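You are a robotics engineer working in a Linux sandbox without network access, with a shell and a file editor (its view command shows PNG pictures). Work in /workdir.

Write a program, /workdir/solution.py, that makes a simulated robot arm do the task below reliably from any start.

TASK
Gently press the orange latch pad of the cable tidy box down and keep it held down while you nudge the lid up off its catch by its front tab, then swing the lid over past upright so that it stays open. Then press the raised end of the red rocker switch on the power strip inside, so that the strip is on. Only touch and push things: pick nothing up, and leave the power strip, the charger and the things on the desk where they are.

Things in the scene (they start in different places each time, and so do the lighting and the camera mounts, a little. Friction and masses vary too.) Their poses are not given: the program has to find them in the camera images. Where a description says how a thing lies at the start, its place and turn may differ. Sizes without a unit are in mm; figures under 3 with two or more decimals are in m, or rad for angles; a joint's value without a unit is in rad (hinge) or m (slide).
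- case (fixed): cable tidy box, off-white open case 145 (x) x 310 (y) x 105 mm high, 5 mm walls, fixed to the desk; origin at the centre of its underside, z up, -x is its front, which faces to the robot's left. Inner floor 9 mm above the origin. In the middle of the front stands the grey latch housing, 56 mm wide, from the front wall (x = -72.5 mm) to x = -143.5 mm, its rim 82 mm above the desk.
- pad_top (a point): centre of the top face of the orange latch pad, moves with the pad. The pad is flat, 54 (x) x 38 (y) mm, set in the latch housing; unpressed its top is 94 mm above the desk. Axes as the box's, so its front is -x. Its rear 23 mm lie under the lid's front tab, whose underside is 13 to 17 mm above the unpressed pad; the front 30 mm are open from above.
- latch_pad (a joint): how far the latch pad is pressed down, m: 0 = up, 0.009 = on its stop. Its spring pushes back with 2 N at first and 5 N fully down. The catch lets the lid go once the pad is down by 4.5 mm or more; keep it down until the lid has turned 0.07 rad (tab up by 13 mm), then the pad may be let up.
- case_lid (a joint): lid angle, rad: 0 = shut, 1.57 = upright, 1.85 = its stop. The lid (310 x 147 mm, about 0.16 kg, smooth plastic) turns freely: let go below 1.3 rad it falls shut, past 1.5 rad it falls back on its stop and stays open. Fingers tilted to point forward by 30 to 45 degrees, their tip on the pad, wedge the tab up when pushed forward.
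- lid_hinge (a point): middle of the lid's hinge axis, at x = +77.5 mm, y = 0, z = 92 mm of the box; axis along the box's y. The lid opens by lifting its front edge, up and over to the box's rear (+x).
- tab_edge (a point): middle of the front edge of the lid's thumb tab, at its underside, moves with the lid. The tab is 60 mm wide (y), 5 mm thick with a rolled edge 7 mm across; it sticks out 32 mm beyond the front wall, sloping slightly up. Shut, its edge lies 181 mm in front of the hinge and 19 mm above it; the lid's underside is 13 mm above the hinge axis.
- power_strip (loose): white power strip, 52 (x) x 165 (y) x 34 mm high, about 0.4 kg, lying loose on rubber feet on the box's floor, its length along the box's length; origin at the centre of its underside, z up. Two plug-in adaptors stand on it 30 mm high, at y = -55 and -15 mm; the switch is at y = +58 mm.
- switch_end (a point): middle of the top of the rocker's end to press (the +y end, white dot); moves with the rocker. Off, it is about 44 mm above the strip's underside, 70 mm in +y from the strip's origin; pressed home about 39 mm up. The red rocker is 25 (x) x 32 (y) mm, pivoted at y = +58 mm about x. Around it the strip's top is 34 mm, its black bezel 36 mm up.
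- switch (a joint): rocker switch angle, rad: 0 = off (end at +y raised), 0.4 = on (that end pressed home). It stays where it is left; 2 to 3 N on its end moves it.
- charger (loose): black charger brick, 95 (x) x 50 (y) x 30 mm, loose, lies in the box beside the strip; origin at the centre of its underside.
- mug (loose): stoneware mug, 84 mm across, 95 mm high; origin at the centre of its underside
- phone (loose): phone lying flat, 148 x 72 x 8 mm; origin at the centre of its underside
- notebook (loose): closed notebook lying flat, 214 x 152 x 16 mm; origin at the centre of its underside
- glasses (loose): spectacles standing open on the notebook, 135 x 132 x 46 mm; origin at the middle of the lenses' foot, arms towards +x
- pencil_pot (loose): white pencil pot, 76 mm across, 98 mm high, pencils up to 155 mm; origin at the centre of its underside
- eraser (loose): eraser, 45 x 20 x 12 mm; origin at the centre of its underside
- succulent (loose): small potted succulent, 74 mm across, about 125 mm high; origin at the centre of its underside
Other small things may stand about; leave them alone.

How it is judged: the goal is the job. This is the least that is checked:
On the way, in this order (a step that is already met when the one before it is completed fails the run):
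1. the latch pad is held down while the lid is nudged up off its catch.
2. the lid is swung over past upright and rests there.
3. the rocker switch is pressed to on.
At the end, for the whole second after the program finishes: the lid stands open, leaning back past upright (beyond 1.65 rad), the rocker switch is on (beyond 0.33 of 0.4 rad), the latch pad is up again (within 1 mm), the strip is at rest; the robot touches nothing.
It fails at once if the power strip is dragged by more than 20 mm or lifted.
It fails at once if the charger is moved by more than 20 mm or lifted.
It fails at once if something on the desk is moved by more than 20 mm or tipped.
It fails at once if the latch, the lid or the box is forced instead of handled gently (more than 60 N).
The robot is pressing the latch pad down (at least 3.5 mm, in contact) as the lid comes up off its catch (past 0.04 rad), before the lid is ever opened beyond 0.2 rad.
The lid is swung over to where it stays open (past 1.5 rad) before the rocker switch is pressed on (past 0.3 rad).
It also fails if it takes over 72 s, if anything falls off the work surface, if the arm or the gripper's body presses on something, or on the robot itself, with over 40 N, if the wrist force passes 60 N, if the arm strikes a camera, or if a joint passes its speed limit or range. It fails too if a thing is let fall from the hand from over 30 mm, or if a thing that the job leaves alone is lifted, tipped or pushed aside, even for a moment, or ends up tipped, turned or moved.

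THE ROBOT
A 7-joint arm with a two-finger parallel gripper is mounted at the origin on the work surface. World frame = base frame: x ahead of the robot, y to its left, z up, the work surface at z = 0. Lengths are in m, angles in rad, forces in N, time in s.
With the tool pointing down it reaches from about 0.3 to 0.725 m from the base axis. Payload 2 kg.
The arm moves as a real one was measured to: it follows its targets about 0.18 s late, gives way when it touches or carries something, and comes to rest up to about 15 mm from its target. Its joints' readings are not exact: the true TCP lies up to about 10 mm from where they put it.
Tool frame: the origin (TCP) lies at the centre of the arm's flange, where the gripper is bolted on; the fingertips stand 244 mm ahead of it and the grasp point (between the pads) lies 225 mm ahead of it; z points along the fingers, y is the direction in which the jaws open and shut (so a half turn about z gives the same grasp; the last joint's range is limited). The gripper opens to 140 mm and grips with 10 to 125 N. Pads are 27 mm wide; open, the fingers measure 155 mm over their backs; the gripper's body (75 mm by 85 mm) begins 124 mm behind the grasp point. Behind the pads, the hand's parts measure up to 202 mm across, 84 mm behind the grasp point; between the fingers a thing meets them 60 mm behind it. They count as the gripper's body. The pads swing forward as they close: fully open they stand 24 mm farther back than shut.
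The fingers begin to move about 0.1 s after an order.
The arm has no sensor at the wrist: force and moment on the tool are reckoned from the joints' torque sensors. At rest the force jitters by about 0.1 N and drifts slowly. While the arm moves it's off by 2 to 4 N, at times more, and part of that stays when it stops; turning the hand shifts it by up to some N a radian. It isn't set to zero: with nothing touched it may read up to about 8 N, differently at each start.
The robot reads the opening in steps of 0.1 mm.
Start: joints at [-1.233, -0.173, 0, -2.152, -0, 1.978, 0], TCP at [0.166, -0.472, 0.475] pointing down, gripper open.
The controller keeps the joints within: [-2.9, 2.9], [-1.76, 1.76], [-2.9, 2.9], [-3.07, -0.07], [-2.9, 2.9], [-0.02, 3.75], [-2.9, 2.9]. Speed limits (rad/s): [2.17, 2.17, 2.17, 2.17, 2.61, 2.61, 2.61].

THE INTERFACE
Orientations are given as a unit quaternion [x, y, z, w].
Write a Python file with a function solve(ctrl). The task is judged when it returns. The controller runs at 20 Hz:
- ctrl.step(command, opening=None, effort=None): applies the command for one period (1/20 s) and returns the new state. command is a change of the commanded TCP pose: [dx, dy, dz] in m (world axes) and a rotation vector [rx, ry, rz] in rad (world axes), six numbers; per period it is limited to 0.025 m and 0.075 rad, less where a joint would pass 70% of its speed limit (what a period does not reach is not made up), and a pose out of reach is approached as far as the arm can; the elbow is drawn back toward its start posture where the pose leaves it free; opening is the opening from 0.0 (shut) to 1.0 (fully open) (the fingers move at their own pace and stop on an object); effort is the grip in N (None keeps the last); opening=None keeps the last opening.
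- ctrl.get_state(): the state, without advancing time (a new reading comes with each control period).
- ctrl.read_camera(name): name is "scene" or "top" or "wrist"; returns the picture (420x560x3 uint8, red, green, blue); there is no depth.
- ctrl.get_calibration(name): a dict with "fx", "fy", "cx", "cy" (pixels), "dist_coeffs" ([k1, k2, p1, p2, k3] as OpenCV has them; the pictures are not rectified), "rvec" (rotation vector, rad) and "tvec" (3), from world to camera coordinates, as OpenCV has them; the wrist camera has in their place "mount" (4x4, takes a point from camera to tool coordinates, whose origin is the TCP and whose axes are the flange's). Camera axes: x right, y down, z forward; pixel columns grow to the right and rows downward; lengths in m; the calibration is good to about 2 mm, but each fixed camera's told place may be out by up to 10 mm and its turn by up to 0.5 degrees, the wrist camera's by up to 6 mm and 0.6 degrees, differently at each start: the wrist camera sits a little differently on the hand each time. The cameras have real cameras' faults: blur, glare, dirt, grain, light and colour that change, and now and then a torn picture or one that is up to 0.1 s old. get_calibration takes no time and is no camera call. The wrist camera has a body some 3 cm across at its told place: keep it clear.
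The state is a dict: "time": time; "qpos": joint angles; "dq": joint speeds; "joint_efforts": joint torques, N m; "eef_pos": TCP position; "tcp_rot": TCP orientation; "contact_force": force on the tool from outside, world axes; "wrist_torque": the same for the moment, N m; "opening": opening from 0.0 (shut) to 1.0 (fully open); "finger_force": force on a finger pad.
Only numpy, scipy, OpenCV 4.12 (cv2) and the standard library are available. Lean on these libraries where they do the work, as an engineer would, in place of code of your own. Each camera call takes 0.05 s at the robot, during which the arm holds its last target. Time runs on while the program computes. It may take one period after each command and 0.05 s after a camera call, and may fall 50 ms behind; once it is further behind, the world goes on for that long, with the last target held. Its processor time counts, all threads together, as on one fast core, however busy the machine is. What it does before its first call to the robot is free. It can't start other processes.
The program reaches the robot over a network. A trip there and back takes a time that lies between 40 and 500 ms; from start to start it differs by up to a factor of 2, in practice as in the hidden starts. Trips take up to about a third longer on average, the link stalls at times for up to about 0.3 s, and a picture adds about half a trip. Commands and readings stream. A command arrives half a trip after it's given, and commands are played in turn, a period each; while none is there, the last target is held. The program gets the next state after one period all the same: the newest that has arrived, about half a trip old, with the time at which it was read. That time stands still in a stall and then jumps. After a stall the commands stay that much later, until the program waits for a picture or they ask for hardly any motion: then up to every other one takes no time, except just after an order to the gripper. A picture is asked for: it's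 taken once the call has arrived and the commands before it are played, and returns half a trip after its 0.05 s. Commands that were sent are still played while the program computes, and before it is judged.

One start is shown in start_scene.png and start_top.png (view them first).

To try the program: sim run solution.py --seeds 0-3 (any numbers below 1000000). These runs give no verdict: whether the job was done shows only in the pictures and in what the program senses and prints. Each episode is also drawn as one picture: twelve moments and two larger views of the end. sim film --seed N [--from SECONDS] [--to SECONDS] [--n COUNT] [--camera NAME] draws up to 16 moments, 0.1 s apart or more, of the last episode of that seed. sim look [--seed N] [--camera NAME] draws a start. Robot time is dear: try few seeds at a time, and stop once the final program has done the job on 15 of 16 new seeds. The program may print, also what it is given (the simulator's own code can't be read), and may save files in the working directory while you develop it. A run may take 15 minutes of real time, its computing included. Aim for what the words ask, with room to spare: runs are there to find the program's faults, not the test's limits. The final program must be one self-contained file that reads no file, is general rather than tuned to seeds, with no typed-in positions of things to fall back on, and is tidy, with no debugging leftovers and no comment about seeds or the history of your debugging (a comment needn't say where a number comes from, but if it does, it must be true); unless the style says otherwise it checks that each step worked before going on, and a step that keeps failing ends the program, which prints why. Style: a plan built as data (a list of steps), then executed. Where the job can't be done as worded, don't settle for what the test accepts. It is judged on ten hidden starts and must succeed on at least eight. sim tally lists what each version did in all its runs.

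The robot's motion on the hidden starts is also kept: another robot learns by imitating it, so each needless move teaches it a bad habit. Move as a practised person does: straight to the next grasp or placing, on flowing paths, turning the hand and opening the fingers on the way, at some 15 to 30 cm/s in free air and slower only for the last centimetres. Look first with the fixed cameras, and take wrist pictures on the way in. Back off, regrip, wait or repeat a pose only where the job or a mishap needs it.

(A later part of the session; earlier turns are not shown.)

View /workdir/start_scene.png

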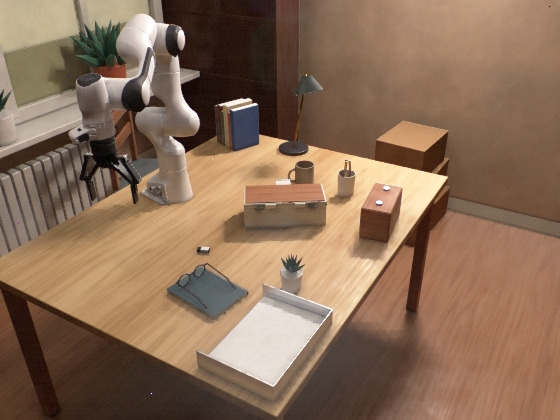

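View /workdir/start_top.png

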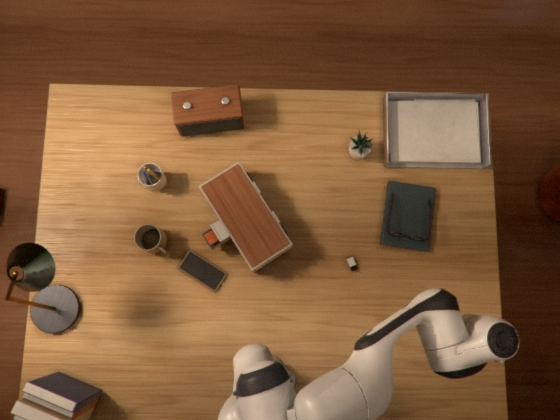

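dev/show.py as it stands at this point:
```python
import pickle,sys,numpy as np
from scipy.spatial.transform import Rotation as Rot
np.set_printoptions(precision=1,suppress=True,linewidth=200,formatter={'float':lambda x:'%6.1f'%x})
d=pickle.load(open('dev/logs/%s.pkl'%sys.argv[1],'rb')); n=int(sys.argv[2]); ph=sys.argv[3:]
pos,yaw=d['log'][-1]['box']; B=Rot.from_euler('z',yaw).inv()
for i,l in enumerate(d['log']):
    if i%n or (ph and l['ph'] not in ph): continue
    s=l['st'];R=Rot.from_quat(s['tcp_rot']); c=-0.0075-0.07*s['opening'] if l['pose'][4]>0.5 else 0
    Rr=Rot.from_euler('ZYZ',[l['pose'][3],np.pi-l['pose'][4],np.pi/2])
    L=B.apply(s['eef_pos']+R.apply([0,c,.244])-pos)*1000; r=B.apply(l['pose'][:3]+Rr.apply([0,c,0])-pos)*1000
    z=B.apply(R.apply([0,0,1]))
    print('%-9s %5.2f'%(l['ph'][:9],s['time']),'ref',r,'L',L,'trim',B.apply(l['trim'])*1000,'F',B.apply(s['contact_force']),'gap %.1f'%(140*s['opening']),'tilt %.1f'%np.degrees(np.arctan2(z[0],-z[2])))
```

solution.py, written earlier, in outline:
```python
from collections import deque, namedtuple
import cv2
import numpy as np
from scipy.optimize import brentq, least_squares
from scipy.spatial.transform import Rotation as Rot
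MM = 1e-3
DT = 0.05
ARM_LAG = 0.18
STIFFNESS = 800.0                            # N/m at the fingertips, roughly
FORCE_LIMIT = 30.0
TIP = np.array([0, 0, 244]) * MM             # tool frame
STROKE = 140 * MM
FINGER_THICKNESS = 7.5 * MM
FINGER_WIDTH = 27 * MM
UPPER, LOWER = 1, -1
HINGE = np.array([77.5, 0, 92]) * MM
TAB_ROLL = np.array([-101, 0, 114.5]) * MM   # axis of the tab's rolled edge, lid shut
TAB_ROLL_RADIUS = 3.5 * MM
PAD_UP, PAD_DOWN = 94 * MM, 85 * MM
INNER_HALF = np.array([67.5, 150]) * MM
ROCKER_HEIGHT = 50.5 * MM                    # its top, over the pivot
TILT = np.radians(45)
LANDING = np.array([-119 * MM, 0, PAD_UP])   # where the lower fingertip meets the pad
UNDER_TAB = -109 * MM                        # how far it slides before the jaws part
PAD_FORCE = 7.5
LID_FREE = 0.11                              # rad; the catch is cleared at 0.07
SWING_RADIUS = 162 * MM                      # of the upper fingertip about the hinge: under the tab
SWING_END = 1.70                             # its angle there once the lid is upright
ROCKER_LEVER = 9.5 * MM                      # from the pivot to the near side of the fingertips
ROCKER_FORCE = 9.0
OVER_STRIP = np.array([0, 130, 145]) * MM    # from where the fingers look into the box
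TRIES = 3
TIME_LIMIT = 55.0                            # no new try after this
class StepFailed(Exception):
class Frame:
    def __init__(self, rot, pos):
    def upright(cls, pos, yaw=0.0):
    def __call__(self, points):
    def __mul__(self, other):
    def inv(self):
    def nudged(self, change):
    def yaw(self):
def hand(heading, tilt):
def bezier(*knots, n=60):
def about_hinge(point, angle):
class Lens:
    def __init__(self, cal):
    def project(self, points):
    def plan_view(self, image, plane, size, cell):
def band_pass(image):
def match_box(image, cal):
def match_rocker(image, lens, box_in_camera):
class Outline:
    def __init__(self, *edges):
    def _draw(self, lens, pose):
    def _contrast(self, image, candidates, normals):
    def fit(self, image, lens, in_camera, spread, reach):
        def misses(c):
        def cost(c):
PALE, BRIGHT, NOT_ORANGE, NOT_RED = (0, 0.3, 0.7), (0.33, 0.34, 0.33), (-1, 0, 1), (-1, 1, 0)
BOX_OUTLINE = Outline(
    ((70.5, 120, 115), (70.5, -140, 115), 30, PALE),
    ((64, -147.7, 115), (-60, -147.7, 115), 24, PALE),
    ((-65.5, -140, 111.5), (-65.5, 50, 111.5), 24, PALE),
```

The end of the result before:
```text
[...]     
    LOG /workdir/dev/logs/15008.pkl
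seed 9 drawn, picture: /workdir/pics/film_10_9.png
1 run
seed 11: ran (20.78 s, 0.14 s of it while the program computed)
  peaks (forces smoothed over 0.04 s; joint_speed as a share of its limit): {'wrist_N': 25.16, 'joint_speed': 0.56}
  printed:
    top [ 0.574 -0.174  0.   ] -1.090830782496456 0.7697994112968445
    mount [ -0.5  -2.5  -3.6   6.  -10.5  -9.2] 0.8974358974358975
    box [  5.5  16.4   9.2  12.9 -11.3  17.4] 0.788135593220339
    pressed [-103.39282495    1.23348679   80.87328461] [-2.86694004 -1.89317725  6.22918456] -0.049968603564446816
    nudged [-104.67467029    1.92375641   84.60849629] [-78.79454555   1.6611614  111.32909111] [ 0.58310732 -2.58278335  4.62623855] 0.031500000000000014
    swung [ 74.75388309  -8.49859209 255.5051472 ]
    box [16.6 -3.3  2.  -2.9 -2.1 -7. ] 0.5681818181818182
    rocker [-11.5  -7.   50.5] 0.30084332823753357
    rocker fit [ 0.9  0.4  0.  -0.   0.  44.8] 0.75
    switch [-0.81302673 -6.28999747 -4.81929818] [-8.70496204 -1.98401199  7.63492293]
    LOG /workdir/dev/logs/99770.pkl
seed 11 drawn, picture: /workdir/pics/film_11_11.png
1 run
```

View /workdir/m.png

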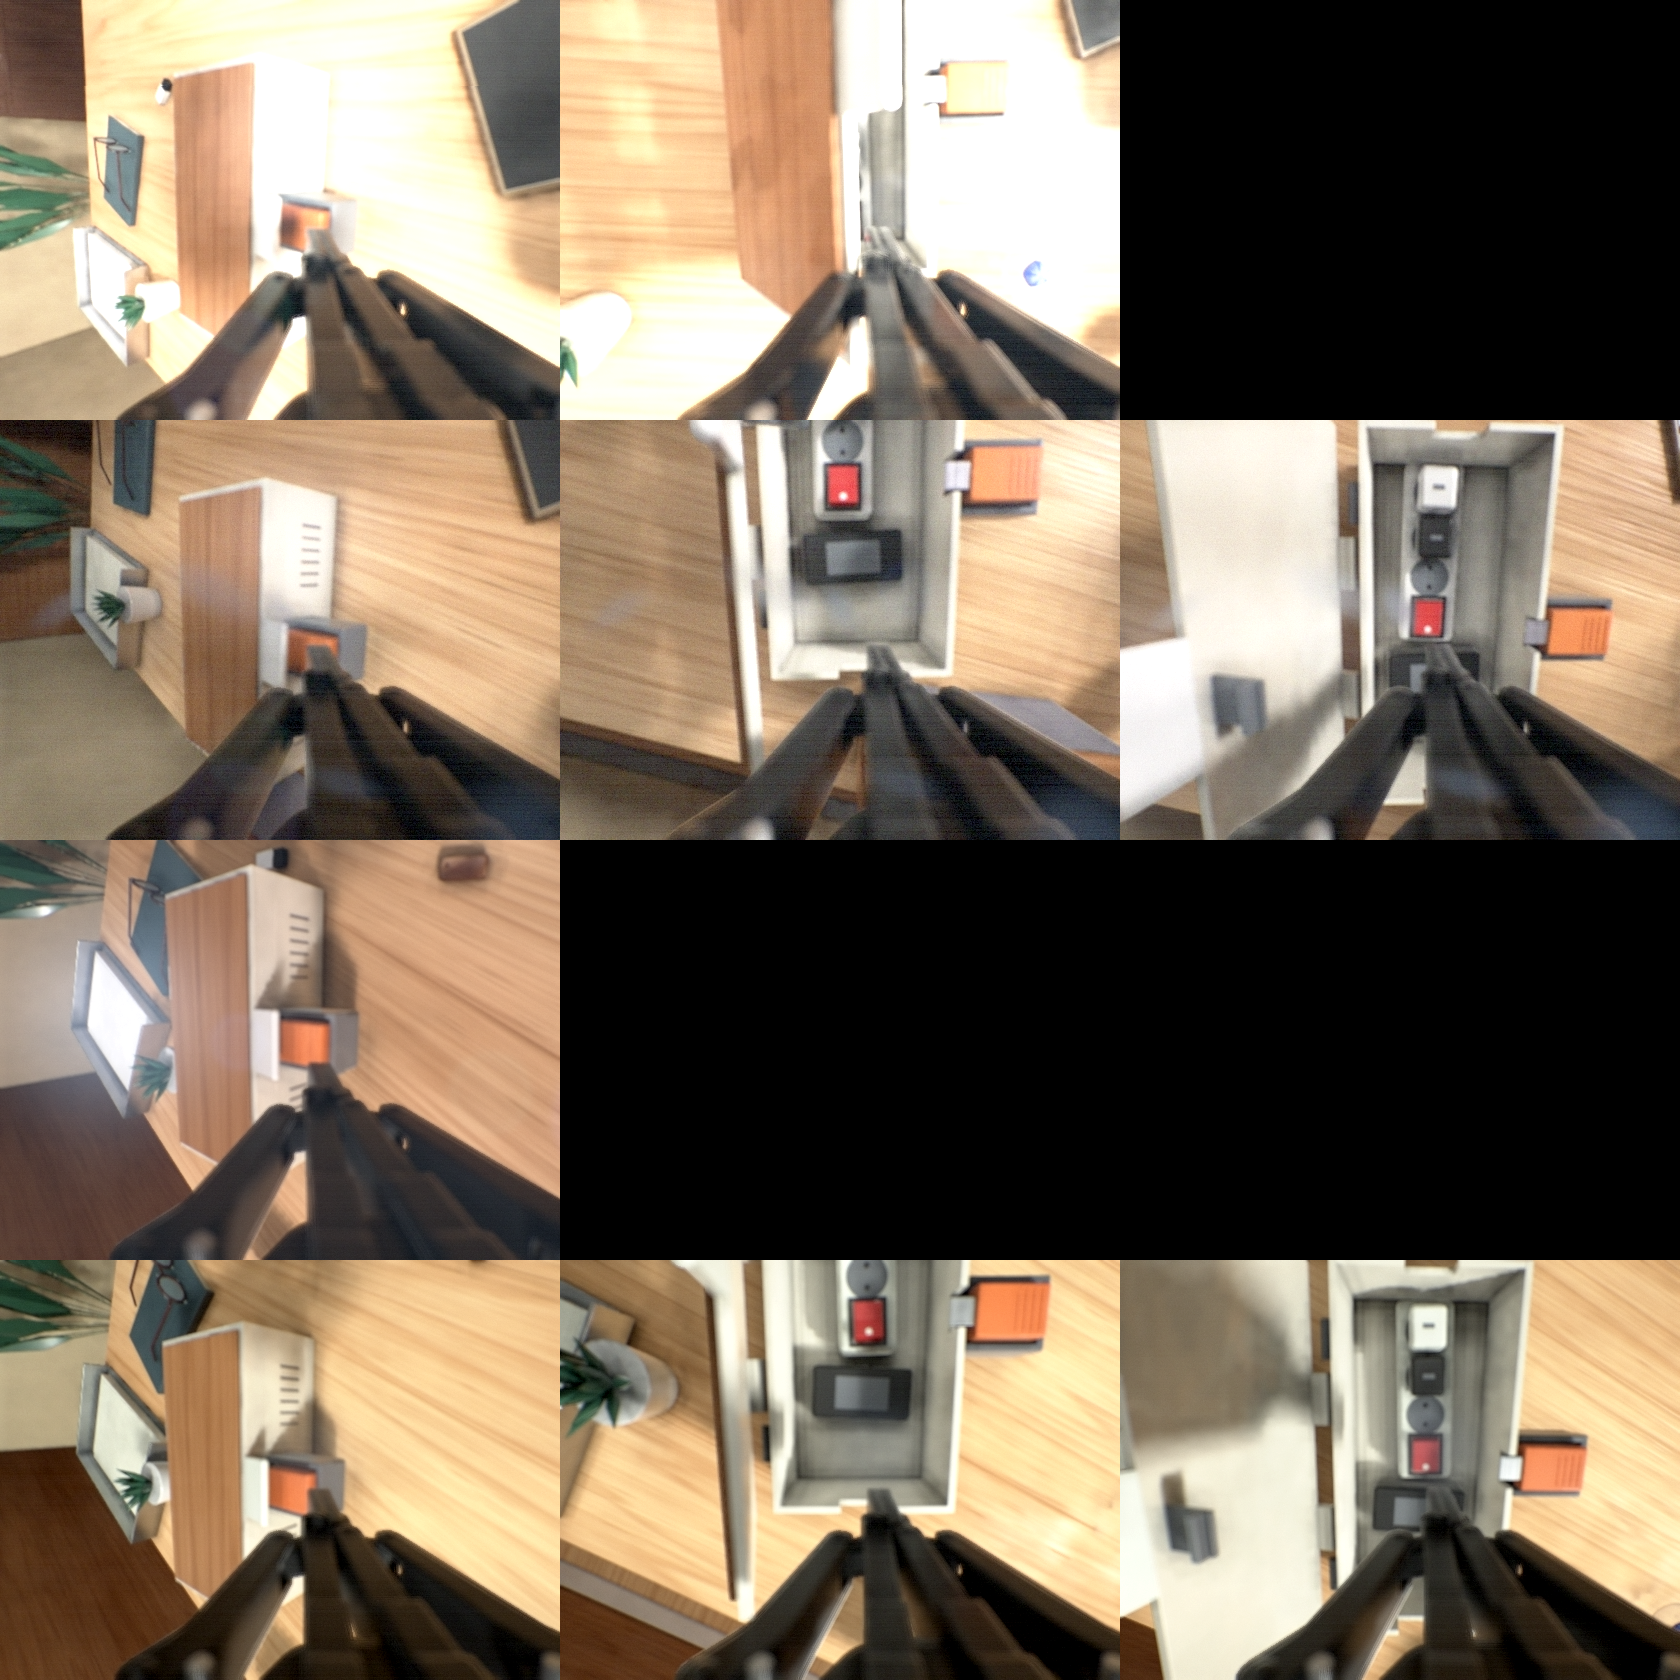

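```bash
cd /workdir; python3 dev/show.py 52336 2 swing_lid reach_inside; python3 dev/show.py 15008 2 press_pad;  sim film --seed 6 --from 11 --to 13.3 --n 16 --camera wrist
```

View /workdir/pics/part_6_6.png

```text
swing_lid  9.66 ref [-122.8    8.4   83.5] L [-122.1    9.1   82.8] trim [   0.0    0.0    0.0] F [  -1.7   -4.3    5.0] gap 22.5 tilt 46.6
swing_lid  9.76 ref [-124.1    8.3   84.6] L [-123.9    9.1   82.6] trim [  -0.1   -0.0   -0.6] F [   0.6   -4.3    5.3] gap 26.0 tilt 46.7
swing_lid  9.86 ref [-125.1    7.8   89.3] L [-125.5    9.2   82.6] trim [   0.2   -0.1   -1.5] F [  -0.5   -4.5    4.2] gap 29.5 tilt 46.8
swing_lid  9.96 ref [-124.3    7.2   98.2] L [-125.3    9.1   82.8] trim [   0.5   -0.2   -1.7] F [  -3.0   -4.5    3.1] gap 29.6 tilt 46.8
swing_lid 10.06 ref [-122.3    6.4  109.9] L [-125.2    9.2   83.7] trim [   0.5   -0.3   -1.2] F [  -4.7   -4.5    2.6] gap 29.6 tilt 46.7
swing_lid 10.16 ref [-118.5    5.4  124.2] L [-125.0    9.3   86.2] trim [   0.5   -0.4   -0.9] F [  -2.0   -5.8    2.8] gap 29.7 tilt 46.4
swing_lid 10.25 ref [-112.2    4.4  138.9] L [-124.8    9.2   90.6] trim [   0.5   -0.6   -0.8] F [  -2.3   -4.9   -1.0] gap 29.7 tilt 46.0
swing_lid 10.36 ref [-104.7    3.4  152.9] L [-123.7    9.6   99.2] trim [   0.4   -0.9   -0.8] F [  -3.0   -5.6   -1.9] gap 29.7 tilt 45.7
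swing_lid 10.45 ref [ -94.1    3.3  166.3] L [-119.3    9.8  110.9] trim [   0.3   -1.4   -0.8] F [  -3.4   -4.8   -2.9] gap 27.5 tilt 45.6
swing_lid 10.56 ref [ -82.1    3.3  179.3] L [-111.9    9.8  128.3] trim [  -0.1   -2.0   -0.7] F [  -2.6   -4.5   -1.7] gap 24.0 tilt 45.6
swing_lid 10.65 ref [ -69.3    3.3  191.4] L [-104.5    9.6  144.2] trim [  -0.3   -2.8   -0.6] F [  -2.1   -4.5   -1.5] gap 20.7 tilt 45.6
swing_lid 10.75 ref [ -55.7    3.2  202.5] L [ -95.3    9.1  160.3] trim [  -0.0   -3.3   -0.7] F [  -1.8   -5.8   -1.8] gap 17.4 tilt 45.5
swing_lid 10.86 ref [ -41.3    3.2  212.5] L [ -83.8    8.6  175.5] trim [   0.3   -3.8   -0.9] F [  -4.2   -5.6   -0.6] gap 14.1 tilt 45.3
swing_lid 10.95 ref [ -26.2    3.1  221.5] L [ -73.1    8.3  187.0] trim [   0.5   -4.2   -1.2] F [  -4.3   -5.4   -1.6] gap 10.8 tilt 45.1
swing_lid 11.06 ref [ -10.5    3.1  229.2] L [ -59.9    7.8  199.1] trim [   0.7   -4.5   -1.4] F [  -3.4   -4.2   -0.5] gap 7.5 tilt 44.8
swing_lid 11.15 ref [   6.0    3.0  235.1] L [ -47.4    6.8  208.5] trim [   0.8   -4.8   -1.5] F [  -4.5   -3.3   -0.8] gap 4.2 tilt 44.5
swing_lid 11.25 ref [  22.8    2.9  239.4] L [ -32.6    4.9  217.6] trim [   0.8   -4.8   -1.6] F [  -4.0   -2.5   -1.0] gap 0.9 tilt 44.4
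swing_lid 11.36 ref [  37.9    2.9  241.2] L [ -15.9    2.7  225.9] trim [   0.7   -4.4   -1.5] F [  -3.1   -5.5   -0.1] gap -0.0 tilt 44.4
swing_lid 11.45 ref [  49.8    2.8  241.5] L [  -1.5    1.8  231.4] trim [   0.7   -3.8   -1.5] F [  -4.0   -3.9    0.3] gap -0.0 tilt 44.5
swing_lid 11.56 ref [  58.7    2.8  241.1] L [  15.9    1.4  236.0] trim [   0.7   -3.4   -1.6] F [  -3.6   -4.9   -0.6] gap -0.0 tilt 44.6
swing_lid 11.65 ref [  64.7    2.8  240.6] L [  30.2    1.3  238.2] trim [   0.7   -3.1   -1.7] F [  -2.8   -4.9    0.5] gap -0.0 tilt 44.6
swing_lid 11.76 ref [  67.0    2.8  240.3] L [  45.0    1.3  239.1] trim [   0.7   -2.8   -1.6] F [  -3.2   -2.7   -0.6] gap -0.0 tilt 44.6
reach_ins 11.86 ref [  66.8    3.8  239.8] L [  55.2    1.2  239.1] trim [   0.6   -2.4   -1.4] F [  -1.0   -5.5   -0.8] gap -0.0 tilt 44.6
reach_ins 11.95 ref [  63.3    6.8  238.7] L [  61.3    1.0  238.8] trim [   0.6   -2.4   -1.4] F [  -1.9   -4.7   -1.7] gap -0.0 tilt 44.5
reach_ins 12.06 ref [  55.2   13.7  236.0] L [  65.0    0.9  238.3] trim [   0.6   -2.4   -1.4] F [  -2.3   -5.4   -0.3] gap -0.0 tilt 44.5
reach_ins 12.16 ref [  43.6   24.2  231.4] L [  65.9    1.7  238.3] trim [   0.6   -2.4   -1.4] F [  -2.0   -5.4   -2.0] gap -0.0 tilt 44.4
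reach_ins 12.22 ref [  29.0   38.4  224.2] L [  65.7    2.6  238.0] trim [   0.6   -2.4   -1.4] F [  -1.6   -6.0    0.9] gap -0.0 tilt 44.3
reach_ins 12.22 ref [  21.5   54.0  218.3] L [  71.0    2.4  243.2] trim [   0.6   -2.4   -1.4] F [  -1.6   -6.0    0.9] gap -0.0 tilt 44.3
reach_ins 12.46 ref [   9.1   70.1  206.5] L [  53.6    8.7  236.8] trim [   0.6   -2.4   -1.4] F [  -2.0   -5.2    0.4] gap -0.0 tilt 38.7
reach_ins 12.56 ref [  -1.6   86.6  192.7] L [  46.7   14.9  235.9] trim [   0.6   -2.4   -1.4] F [  -2.4   -5.0    0.3] gap -0.0 tilt 36.2
reach_ins 12.64 ref [ -10.1  103.1  177.0] L [  38.7   20.3  232.0] trim [   0.6   -2.4   -1.4] F [  -1.5   -5.7   -0.8] gap -0.0 tilt 33.4
reach_ins 12.76 ref [ -15.2  116.5  162.7] L [  22.3   33.7  222.6] trim [   0.6   -2.4   -1.4] F [  -2.6   -3.9    1.9] gap -0.0 tilt 27.8
reach_ins 12.85 ref [ -17.8  125.8  152.0] L [  10.0   48.5  213.2] trim [   0.6   -2.4   -1.4] F [  -3.9   -5.7    0.5] gap -0.0 tilt 22.9
reach_ins 12.95 ref [ -18.9  131.2  145.5] L [  -0.6   64.9  200.7] trim [   0.6   -2.4   -1.4] F [  -2.4   -5.5    1.3] gap -0.0 tilt 17.5
reach_ins 13.06 ref [ -19.3  133.1  143.1] L [  -8.6   81.8  184.4] trim [   0.6   -2.4   -1.4] F [  -3.3   -3.6    0.3] gap -0.0 tilt 12.1
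reach_ins 13.16 ref [ -19.3  133.1  143.1] L [ -12.0   95.7  168.3] trim [   0.6   -2.4   -1.4] F [  -3.2   -4.1    0.4] gap -0.0 tilt 8.0
reach_ins 13.25 ref [ -19.3  133.1  143.1] L [ -12.6  106.0  154.7] trim [   0.6   -2.4   -1.4] F [  -2.8   -4.5    0.4] gap -0.0 tilt 5.2
reach_ins 13.35 ref [ -19.3  133.1  143.1] L [ -11.8  114.3  143.2] trim [   0.6   -2.4   -1.4] F [  -3.1   -5.0    0.5] gap 0.0 tilt 3.2
reach_ins 13.46 ref [ -19.3  133.1  143.1] L [ -11.1  120.1  136.9] trim [   0.6   -2.4   -1.4] F [  -2.9   -3.7   -0.4] gap 0.0 tilt 2.1
reach_ins 13.55 ref [ -19.3  133.1  143.1] L [ -11.4  123.1  136.2] trim [   0.6   -2.4   -1.4] F [  -1.1   -4.9    0.3] gap 0.0 tilt 1.8
press_pad  4.30 ref [-165.2    1.4  136.1] L [-170.6    7.5  133.4] trim [   1.0   -1.8    1.4] F [  -4.1   -1.6   -4.2] gap 0.0 tilt 43.4
press_pad  4.40 ref [-159.1    0.9  131.4] L [-170.8    7.5  133.3] trim [   2.1   -3.7    2.9] F [  -4.6   -1.8   -4.1] gap 0.0 tilt 43.4
press_pad  4.49 ref [-153.4    0.6  126.6] L [-170.8    7.4  133.3] trim [   2.8   -4.9    3.8] F [  -4.5   -1.6   -4.0] gap 0.0 tilt 43.4
press_pad  4.58 ref [-148.4    0.4  122.2] L [-169.7    6.9  133.5] trim [   3.4   -5.8    4.4] F [  -4.5   -2.5   -2.5] gap 0.0 tilt 43.5
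press_pad  4.70 ref [-144.0    0.3  118.2] L [-163.7    3.7  133.9] trim [   3.4   -6.0    4.4] F [  -3.0   -2.3   -4.1] gap 0.0 tilt 43.8
press_pad  4.79 ref [-140.0    0.2  114.4] L [-156.2   -0.2  134.3] trim [   2.4   -5.0    3.0] F [  -5.3   -2.2   -2.3] gap 0.0 tilt 44.3
press_pad  4.89 ref [-136.4    0.1  111.0] L [-148.9   -3.4  133.3] trim [   0.8   -3.5    1.1] F [  -3.5   -1.2   -2.0] gap 0.0 tilt 44.7
press_pad  5.00 ref [-133.1    0.1  107.8] L [-142.8   -5.3  130.4] trim [  -0.9   -1.8   -1.0] F [  -3.2   -2.9   -3.1] gap 0.0 tilt 44.9
press_pad  5.08 ref [-130.0    0.0  104.9] L [-139.3   -5.9  127.1] trim [  -2.3   -0.3   -2.6] F [  -3.5   -1.0   -2.8] gap 0.0 tilt 44.9
press_pad  5.19 ref [-127.3    0.0  102.2] L [-136.3   -5.9  121.5] trim [  -3.2    0.8   -3.6] F [  -3.2   -2.9   -2.6] gap 0.0 tilt 45.0
press_pad  5.29 ref [-124.7    0.0   99.6] L [-134.4   -6.3  115.3] trim [  -3.4    1.8   -3.8] F [  -3.1   -2.8   -2.5] gap 0.0 tilt 45.0
press_pad  5.38 ref [-122.3    0.0   97.3] L [-133.0   -6.8  109.4] trim [  -2.9    3.0   -3.2] F [  -1.6   -1.2   -4.3] gap 0.0 tilt 44.9
press_pad  5.49 ref [-120.1    0.0   95.1] L [-131.5   -7.6  103.1] trim [  -2.1    4.2   -2.4] F [  -2.8   -2.8   -4.5] gap 0.0 tilt 44.9
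press_pad  5.59 ref [-117.9   -0.0   93.8] L [-129.9   -7.9   98.6] trim [  -0.9    5.7   -1.1] F [  -4.5   -2.1   -2.6] gap 0.0 tilt 44.8
press_pad  5.69 ref [-115.7   -0.0   92.6] L [-127.7   -7.3   95.9] trim [  -0.9    5.7   -1.1] F [  -2.7   -1.6   -4.5] gap 0.0 tilt 44.8
press_pad  5.79 ref [-113.5   -0.0   90.0] L [-125.0   -6.1   94.2] trim [  -0.9    5.7   -1.1] F [  -2.3   -2.2   -3.4] gap 0.0 tilt 44.8
press_pad  5.89 ref [-111.3   -0.0   87.6] L [-122.0   -4.7   93.4] trim [  -0.9    5.7   -1.1] F [  -2.0   -2.8   -4.2] gap 0.0 tilt 44.8
press_pad  5.99 ref [-109.1   -0.0   85.3] L [-119.1   -3.6   92.8] trim [  -0.9    5.7   -1.1] F [  -4.5   -2.1   -3.1] gap 0.0 tilt 44.8
press_pad  6.09 ref [-106.9   -0.0   83.8] L [-116.5   -3.0   91.7] trim [  -0.9    5.7   -1.1] F [  -3.3   -1.5   -1.9] gap 0.0 tilt 44.8
press_pad  6.19 ref [-104.7   -0.0   82.6] L [-114.4   -3.0   89.8] trim [  -0.9    5.7   -1.1] F [  -3.6   -1.5   -4.1] gap 0.0 tilt 44.8
press_pad  6.29 ref [-102.5   -0.0   79.9] L [-112.5   -3.1   87.5] trim [  -0.9    5.7   -1.1] F [  -2.7   -3.2   -3.5] gap 0.0 tilt 44.8
press_pad  6.39 ref [-100.3   -0.0   77.4] L [-110.5   -3.3   85.2] trim [  -0.9    5.7   -1.1] F [  -3.2   -2.1   -4.0] gap 0.0 tilt 44.8
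press_pad  6.49 ref [ -98.1   -0.0   75.9] L [-108.7   -3.0   83.9] trim [  -0.9    5.7   -1.1] F [  -3.8   -0.8   -1.5] gap -0.0 tilt 44.8
press_pad  6.58 ref [ -98.1   -0.0   75.5] L [-107.1   -2.4   83.6] trim [  -0.9    5.7   -1.1] F [  -5.9   -2.5   -1.4] gap -0.0 tilt 44.9
press_pad  6.70 ref [ -98.1   -0.0   74.6] L [-105.1   -1.7   82.6] trim [  -0.9    5.7   -1.1] F [  -4.8   -2.3   -2.0] gap -0.0 tilt 45.0
press_pad  6.79 ref [ -98.1   -0.0   72.6] L [-103.5   -1.3   81.3] trim [  -0.9    5.7   -1.1] F [  -5.8   -3.0   -0.4] gap -0.0 tilt 45.1
press_pad  6.89 ref [ -98.1   -0.0   71.3] L [-102.3   -1.0   80.1] trim [  -0.9    5.7   -1.1] F [  -4.8   -3.4   -0.2] gap -0.0 tilt 45.1
press_pad  6.99 ref [ -98.1   -0.0   70.9] L [-102.1   -0.9   79.2] trim [  -0.9    5.7   -1.1] F [  -5.5   -4.5    0.6] gap -0.0 tilt 45.0
press_pad  7.09 ref [ -98.1   -0.0   70.2] L [-102.1   -0.9   78.4] trim [  -0.9    5.7   -1.1] F [  -5.5   -3.7    1.0] gap -0.0 tilt 45.0
press_pad  7.20 ref [ -98.1   -0.0   69.2] L [-102.1   -0.8   77.2] trim [  -0.9    5.7   -1.1] F [  -5.0   -3.5    0.2] gap -0.0 tilt 45.0
press_pad  7.29 ref [ -98.1   -0.0   67.8] L [-102.1   -0.8   76.5] trim [  -0.9    5.7   -1.1] F [  -6.3   -3.2   -0.2] gap -0.0 tilt 45.0
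press_pad  7.39 ref [ -98.1   -0.0   66.6] L [-102.1   -0.8   75.9] trim [  -0.9    5.7   -1.1] F [  -5.5   -4.3    0.9] gap -0.0 tilt 45.0
press_pad  7.49 ref [ -98.1   -0.0   66.3] L [-102.1   -0.8   75.4] trim [  -0.9    5.7   -1.1] F [  -6.0   -4.7    1.0] gap -0.0 tilt 45.0
press_pad  7.59 ref [ -98.1   -0.0   66.1] L [-102.2   -0.6   75.1] trim [  -0.9    5.7   -1.1] F [  -7.5   -6.4    4.2] gap -0.0 tilt 45.0
picture: /workdir/pics/part_6_6.png
```

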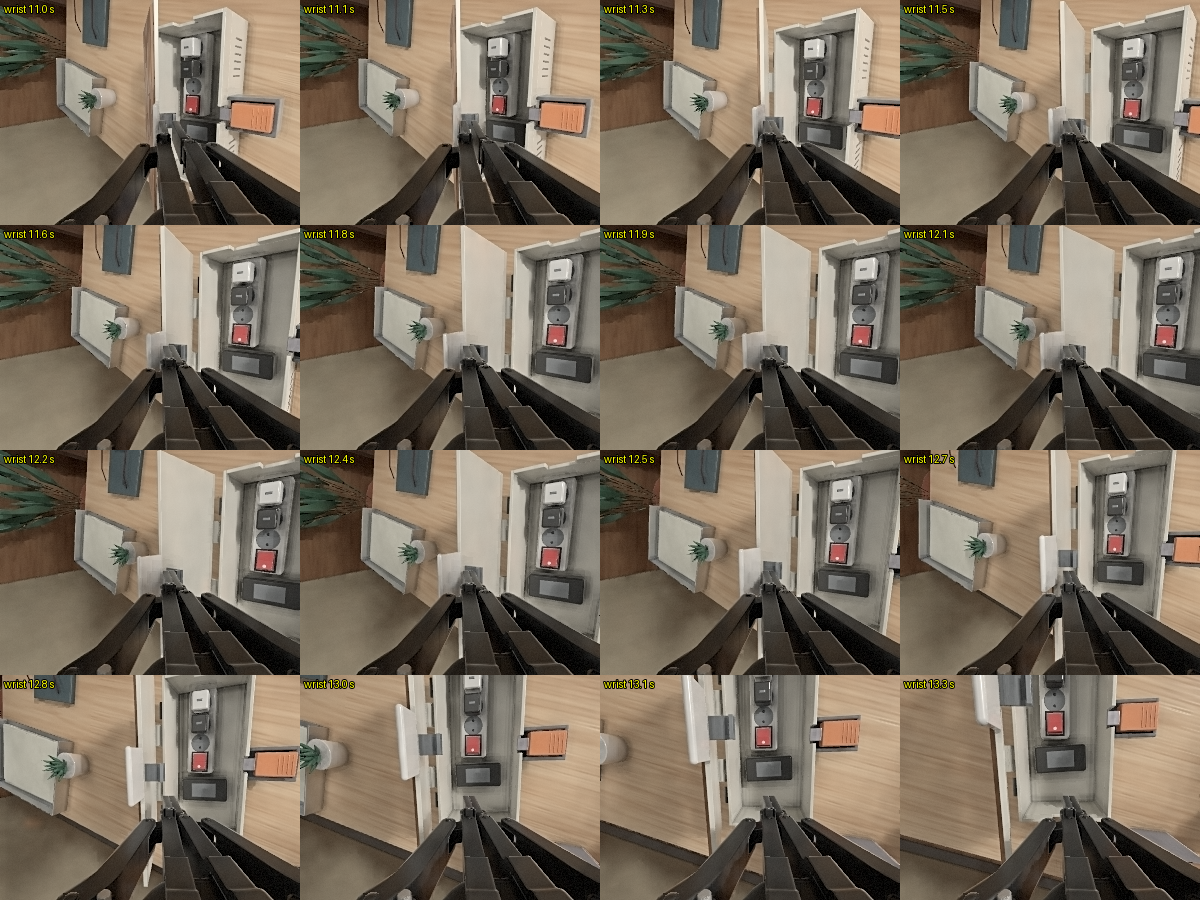

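```bash
cd /workdir; mkdir -p dev/keep; cp dev/logs/* dev/keep/; cat > dev/t4.py <<'E'
import pickle,sys,glob;sys.path.insert(0,'.')
import solution as S
from solution import *
np.set_printoptions(precision=1,suppress=True,linewidth=200)
out=[]
for f in sorted(glob.glob('dev/keep/*.pkl')):
    d=pickle.load(open(f,'rb')); c=d['cal']['wrist']; lens=Lens(c); tm=Frame(Rot.from_matrix(c['mount'][:3,:3]),c['mount'][:3,3])
    P=d['pics'][1]; im=P['im']; s=P['st']
    s0=[l['st'] for l in d['log'] if l['st']['time']<s['time']-.1][-1]
    F=lambda s:Frame(Rot.from_quat(s['tcp_rot']),s['eef_pos']); mv=F(s0).inv()*F(s); tool=F(s0).nudged(.7*np.r_[mv.pos,mv.rot.as_rotvec()])
    p,sh=FINGER_OUTLINE.fit(im,lens,lambda p:tm.nudged(p).inv(),np.r_[[.004]*3,[.005]*3],16); m=tm.nudged(p)
    tc=(tool*m).inv(); an=Frame.upright(LANDING); g=Frame.upright(*P['box'])*an
    po=lambda p:tc*g.nudged(p)*an.inv()
    q,sh2=BOX_OUTLINE.fit(im,lens,po,np.array([0.03,0.03,0.01,0.008,0.008,0.06]),44)
    L=[l['st'] for l in d['log'] if l['ph']=='press_pad'][-1]; tz=F(L)(TIP-[0,.0075,0])[2]-.085
    print(f,p*1000,round(sh,2),q*1000,round(sh2,2),'touch z %.1f err %.1f'%(tz*1000,(q[2]-tz)*1000),'moved',np.r_[mv.pos,mv.rot.as_rotvec()]*1000)
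    z=cv2.resize(im,None,fx=2.5,fy=2.5,interpolation=cv2.INTER_CUBIC)
    for O,P in ((FINGER_OUTLINE,m.inv()),(BOX_OUTLINE,po(q))):
        for u in O._draw(lens,P)[0]: cv2.circle(z,tuple(np.int32(u*2.5+1.25).tolist()),1,(0,255,0),-1)
    out.append(z[40:900,370:1000])
out=(out+[out[0]*0]*6)[:6]
cv2.imwrite('m.png',np.vstack([np.hstack(out[:3]),np.hstack(out[3:6])])[...,::-1])
E
python3 dev/t4.py
```

View /workdir/m.png

```text
dev/keep/15008.pkl [-1.9  0.1  0.2 -0.6 -5.8 -6.7] 0.91 [-9.4 -1.8 14.3 -7.1  2.9 -3.1] 0.79 touch z 4.4 err 9.9 moved [ -1.    1.4  -1.3 -10.2   1.3   5.4]
dev/keep/31049.pkl [ 3.7 -1.4 -0.5  3.1  0.  -4.7] 0.77 [ 13.3  12.1  15.3   3.7   4.7 -30.2] 0.77 touch z 3.6 err 11.8 moved [-0.4  4.2 -3.6 11.2 -2.4  9.6]
dev/keep/52336.pkl [-2.3  0.4  1.8  9.1 -0.6 -4.6] 0.88 [ -5.8  14.5  10.5  10.8 -15.2 -14.2] 0.86 touch z 6.6 err 3.9 moved [  2.5   2.    2.3 -33.3   2.9  12.4]
dev/keep/97499.pkl [-1.7 -1.7 -0.1 10.4 -1.7 -1.9] 0.81 [ -1.    7.4  10.   10.  -16.  -17.4] 0.85 touch z 4.6 err 5.4 moved [  3.3   0.9   1.3 -11.4   2.   10.8]
dev/keep/99770.pkl [ -0.5  -2.5  -3.6   6.  -10.5  -9.2] 0.9 [  5.5  16.4   9.2  12.9 -11.3  17.4] 0.79 touch z 5.1 err 4.1 moved [-0.6  1.5  0.2 -3.8 -0.2  4.4]
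```

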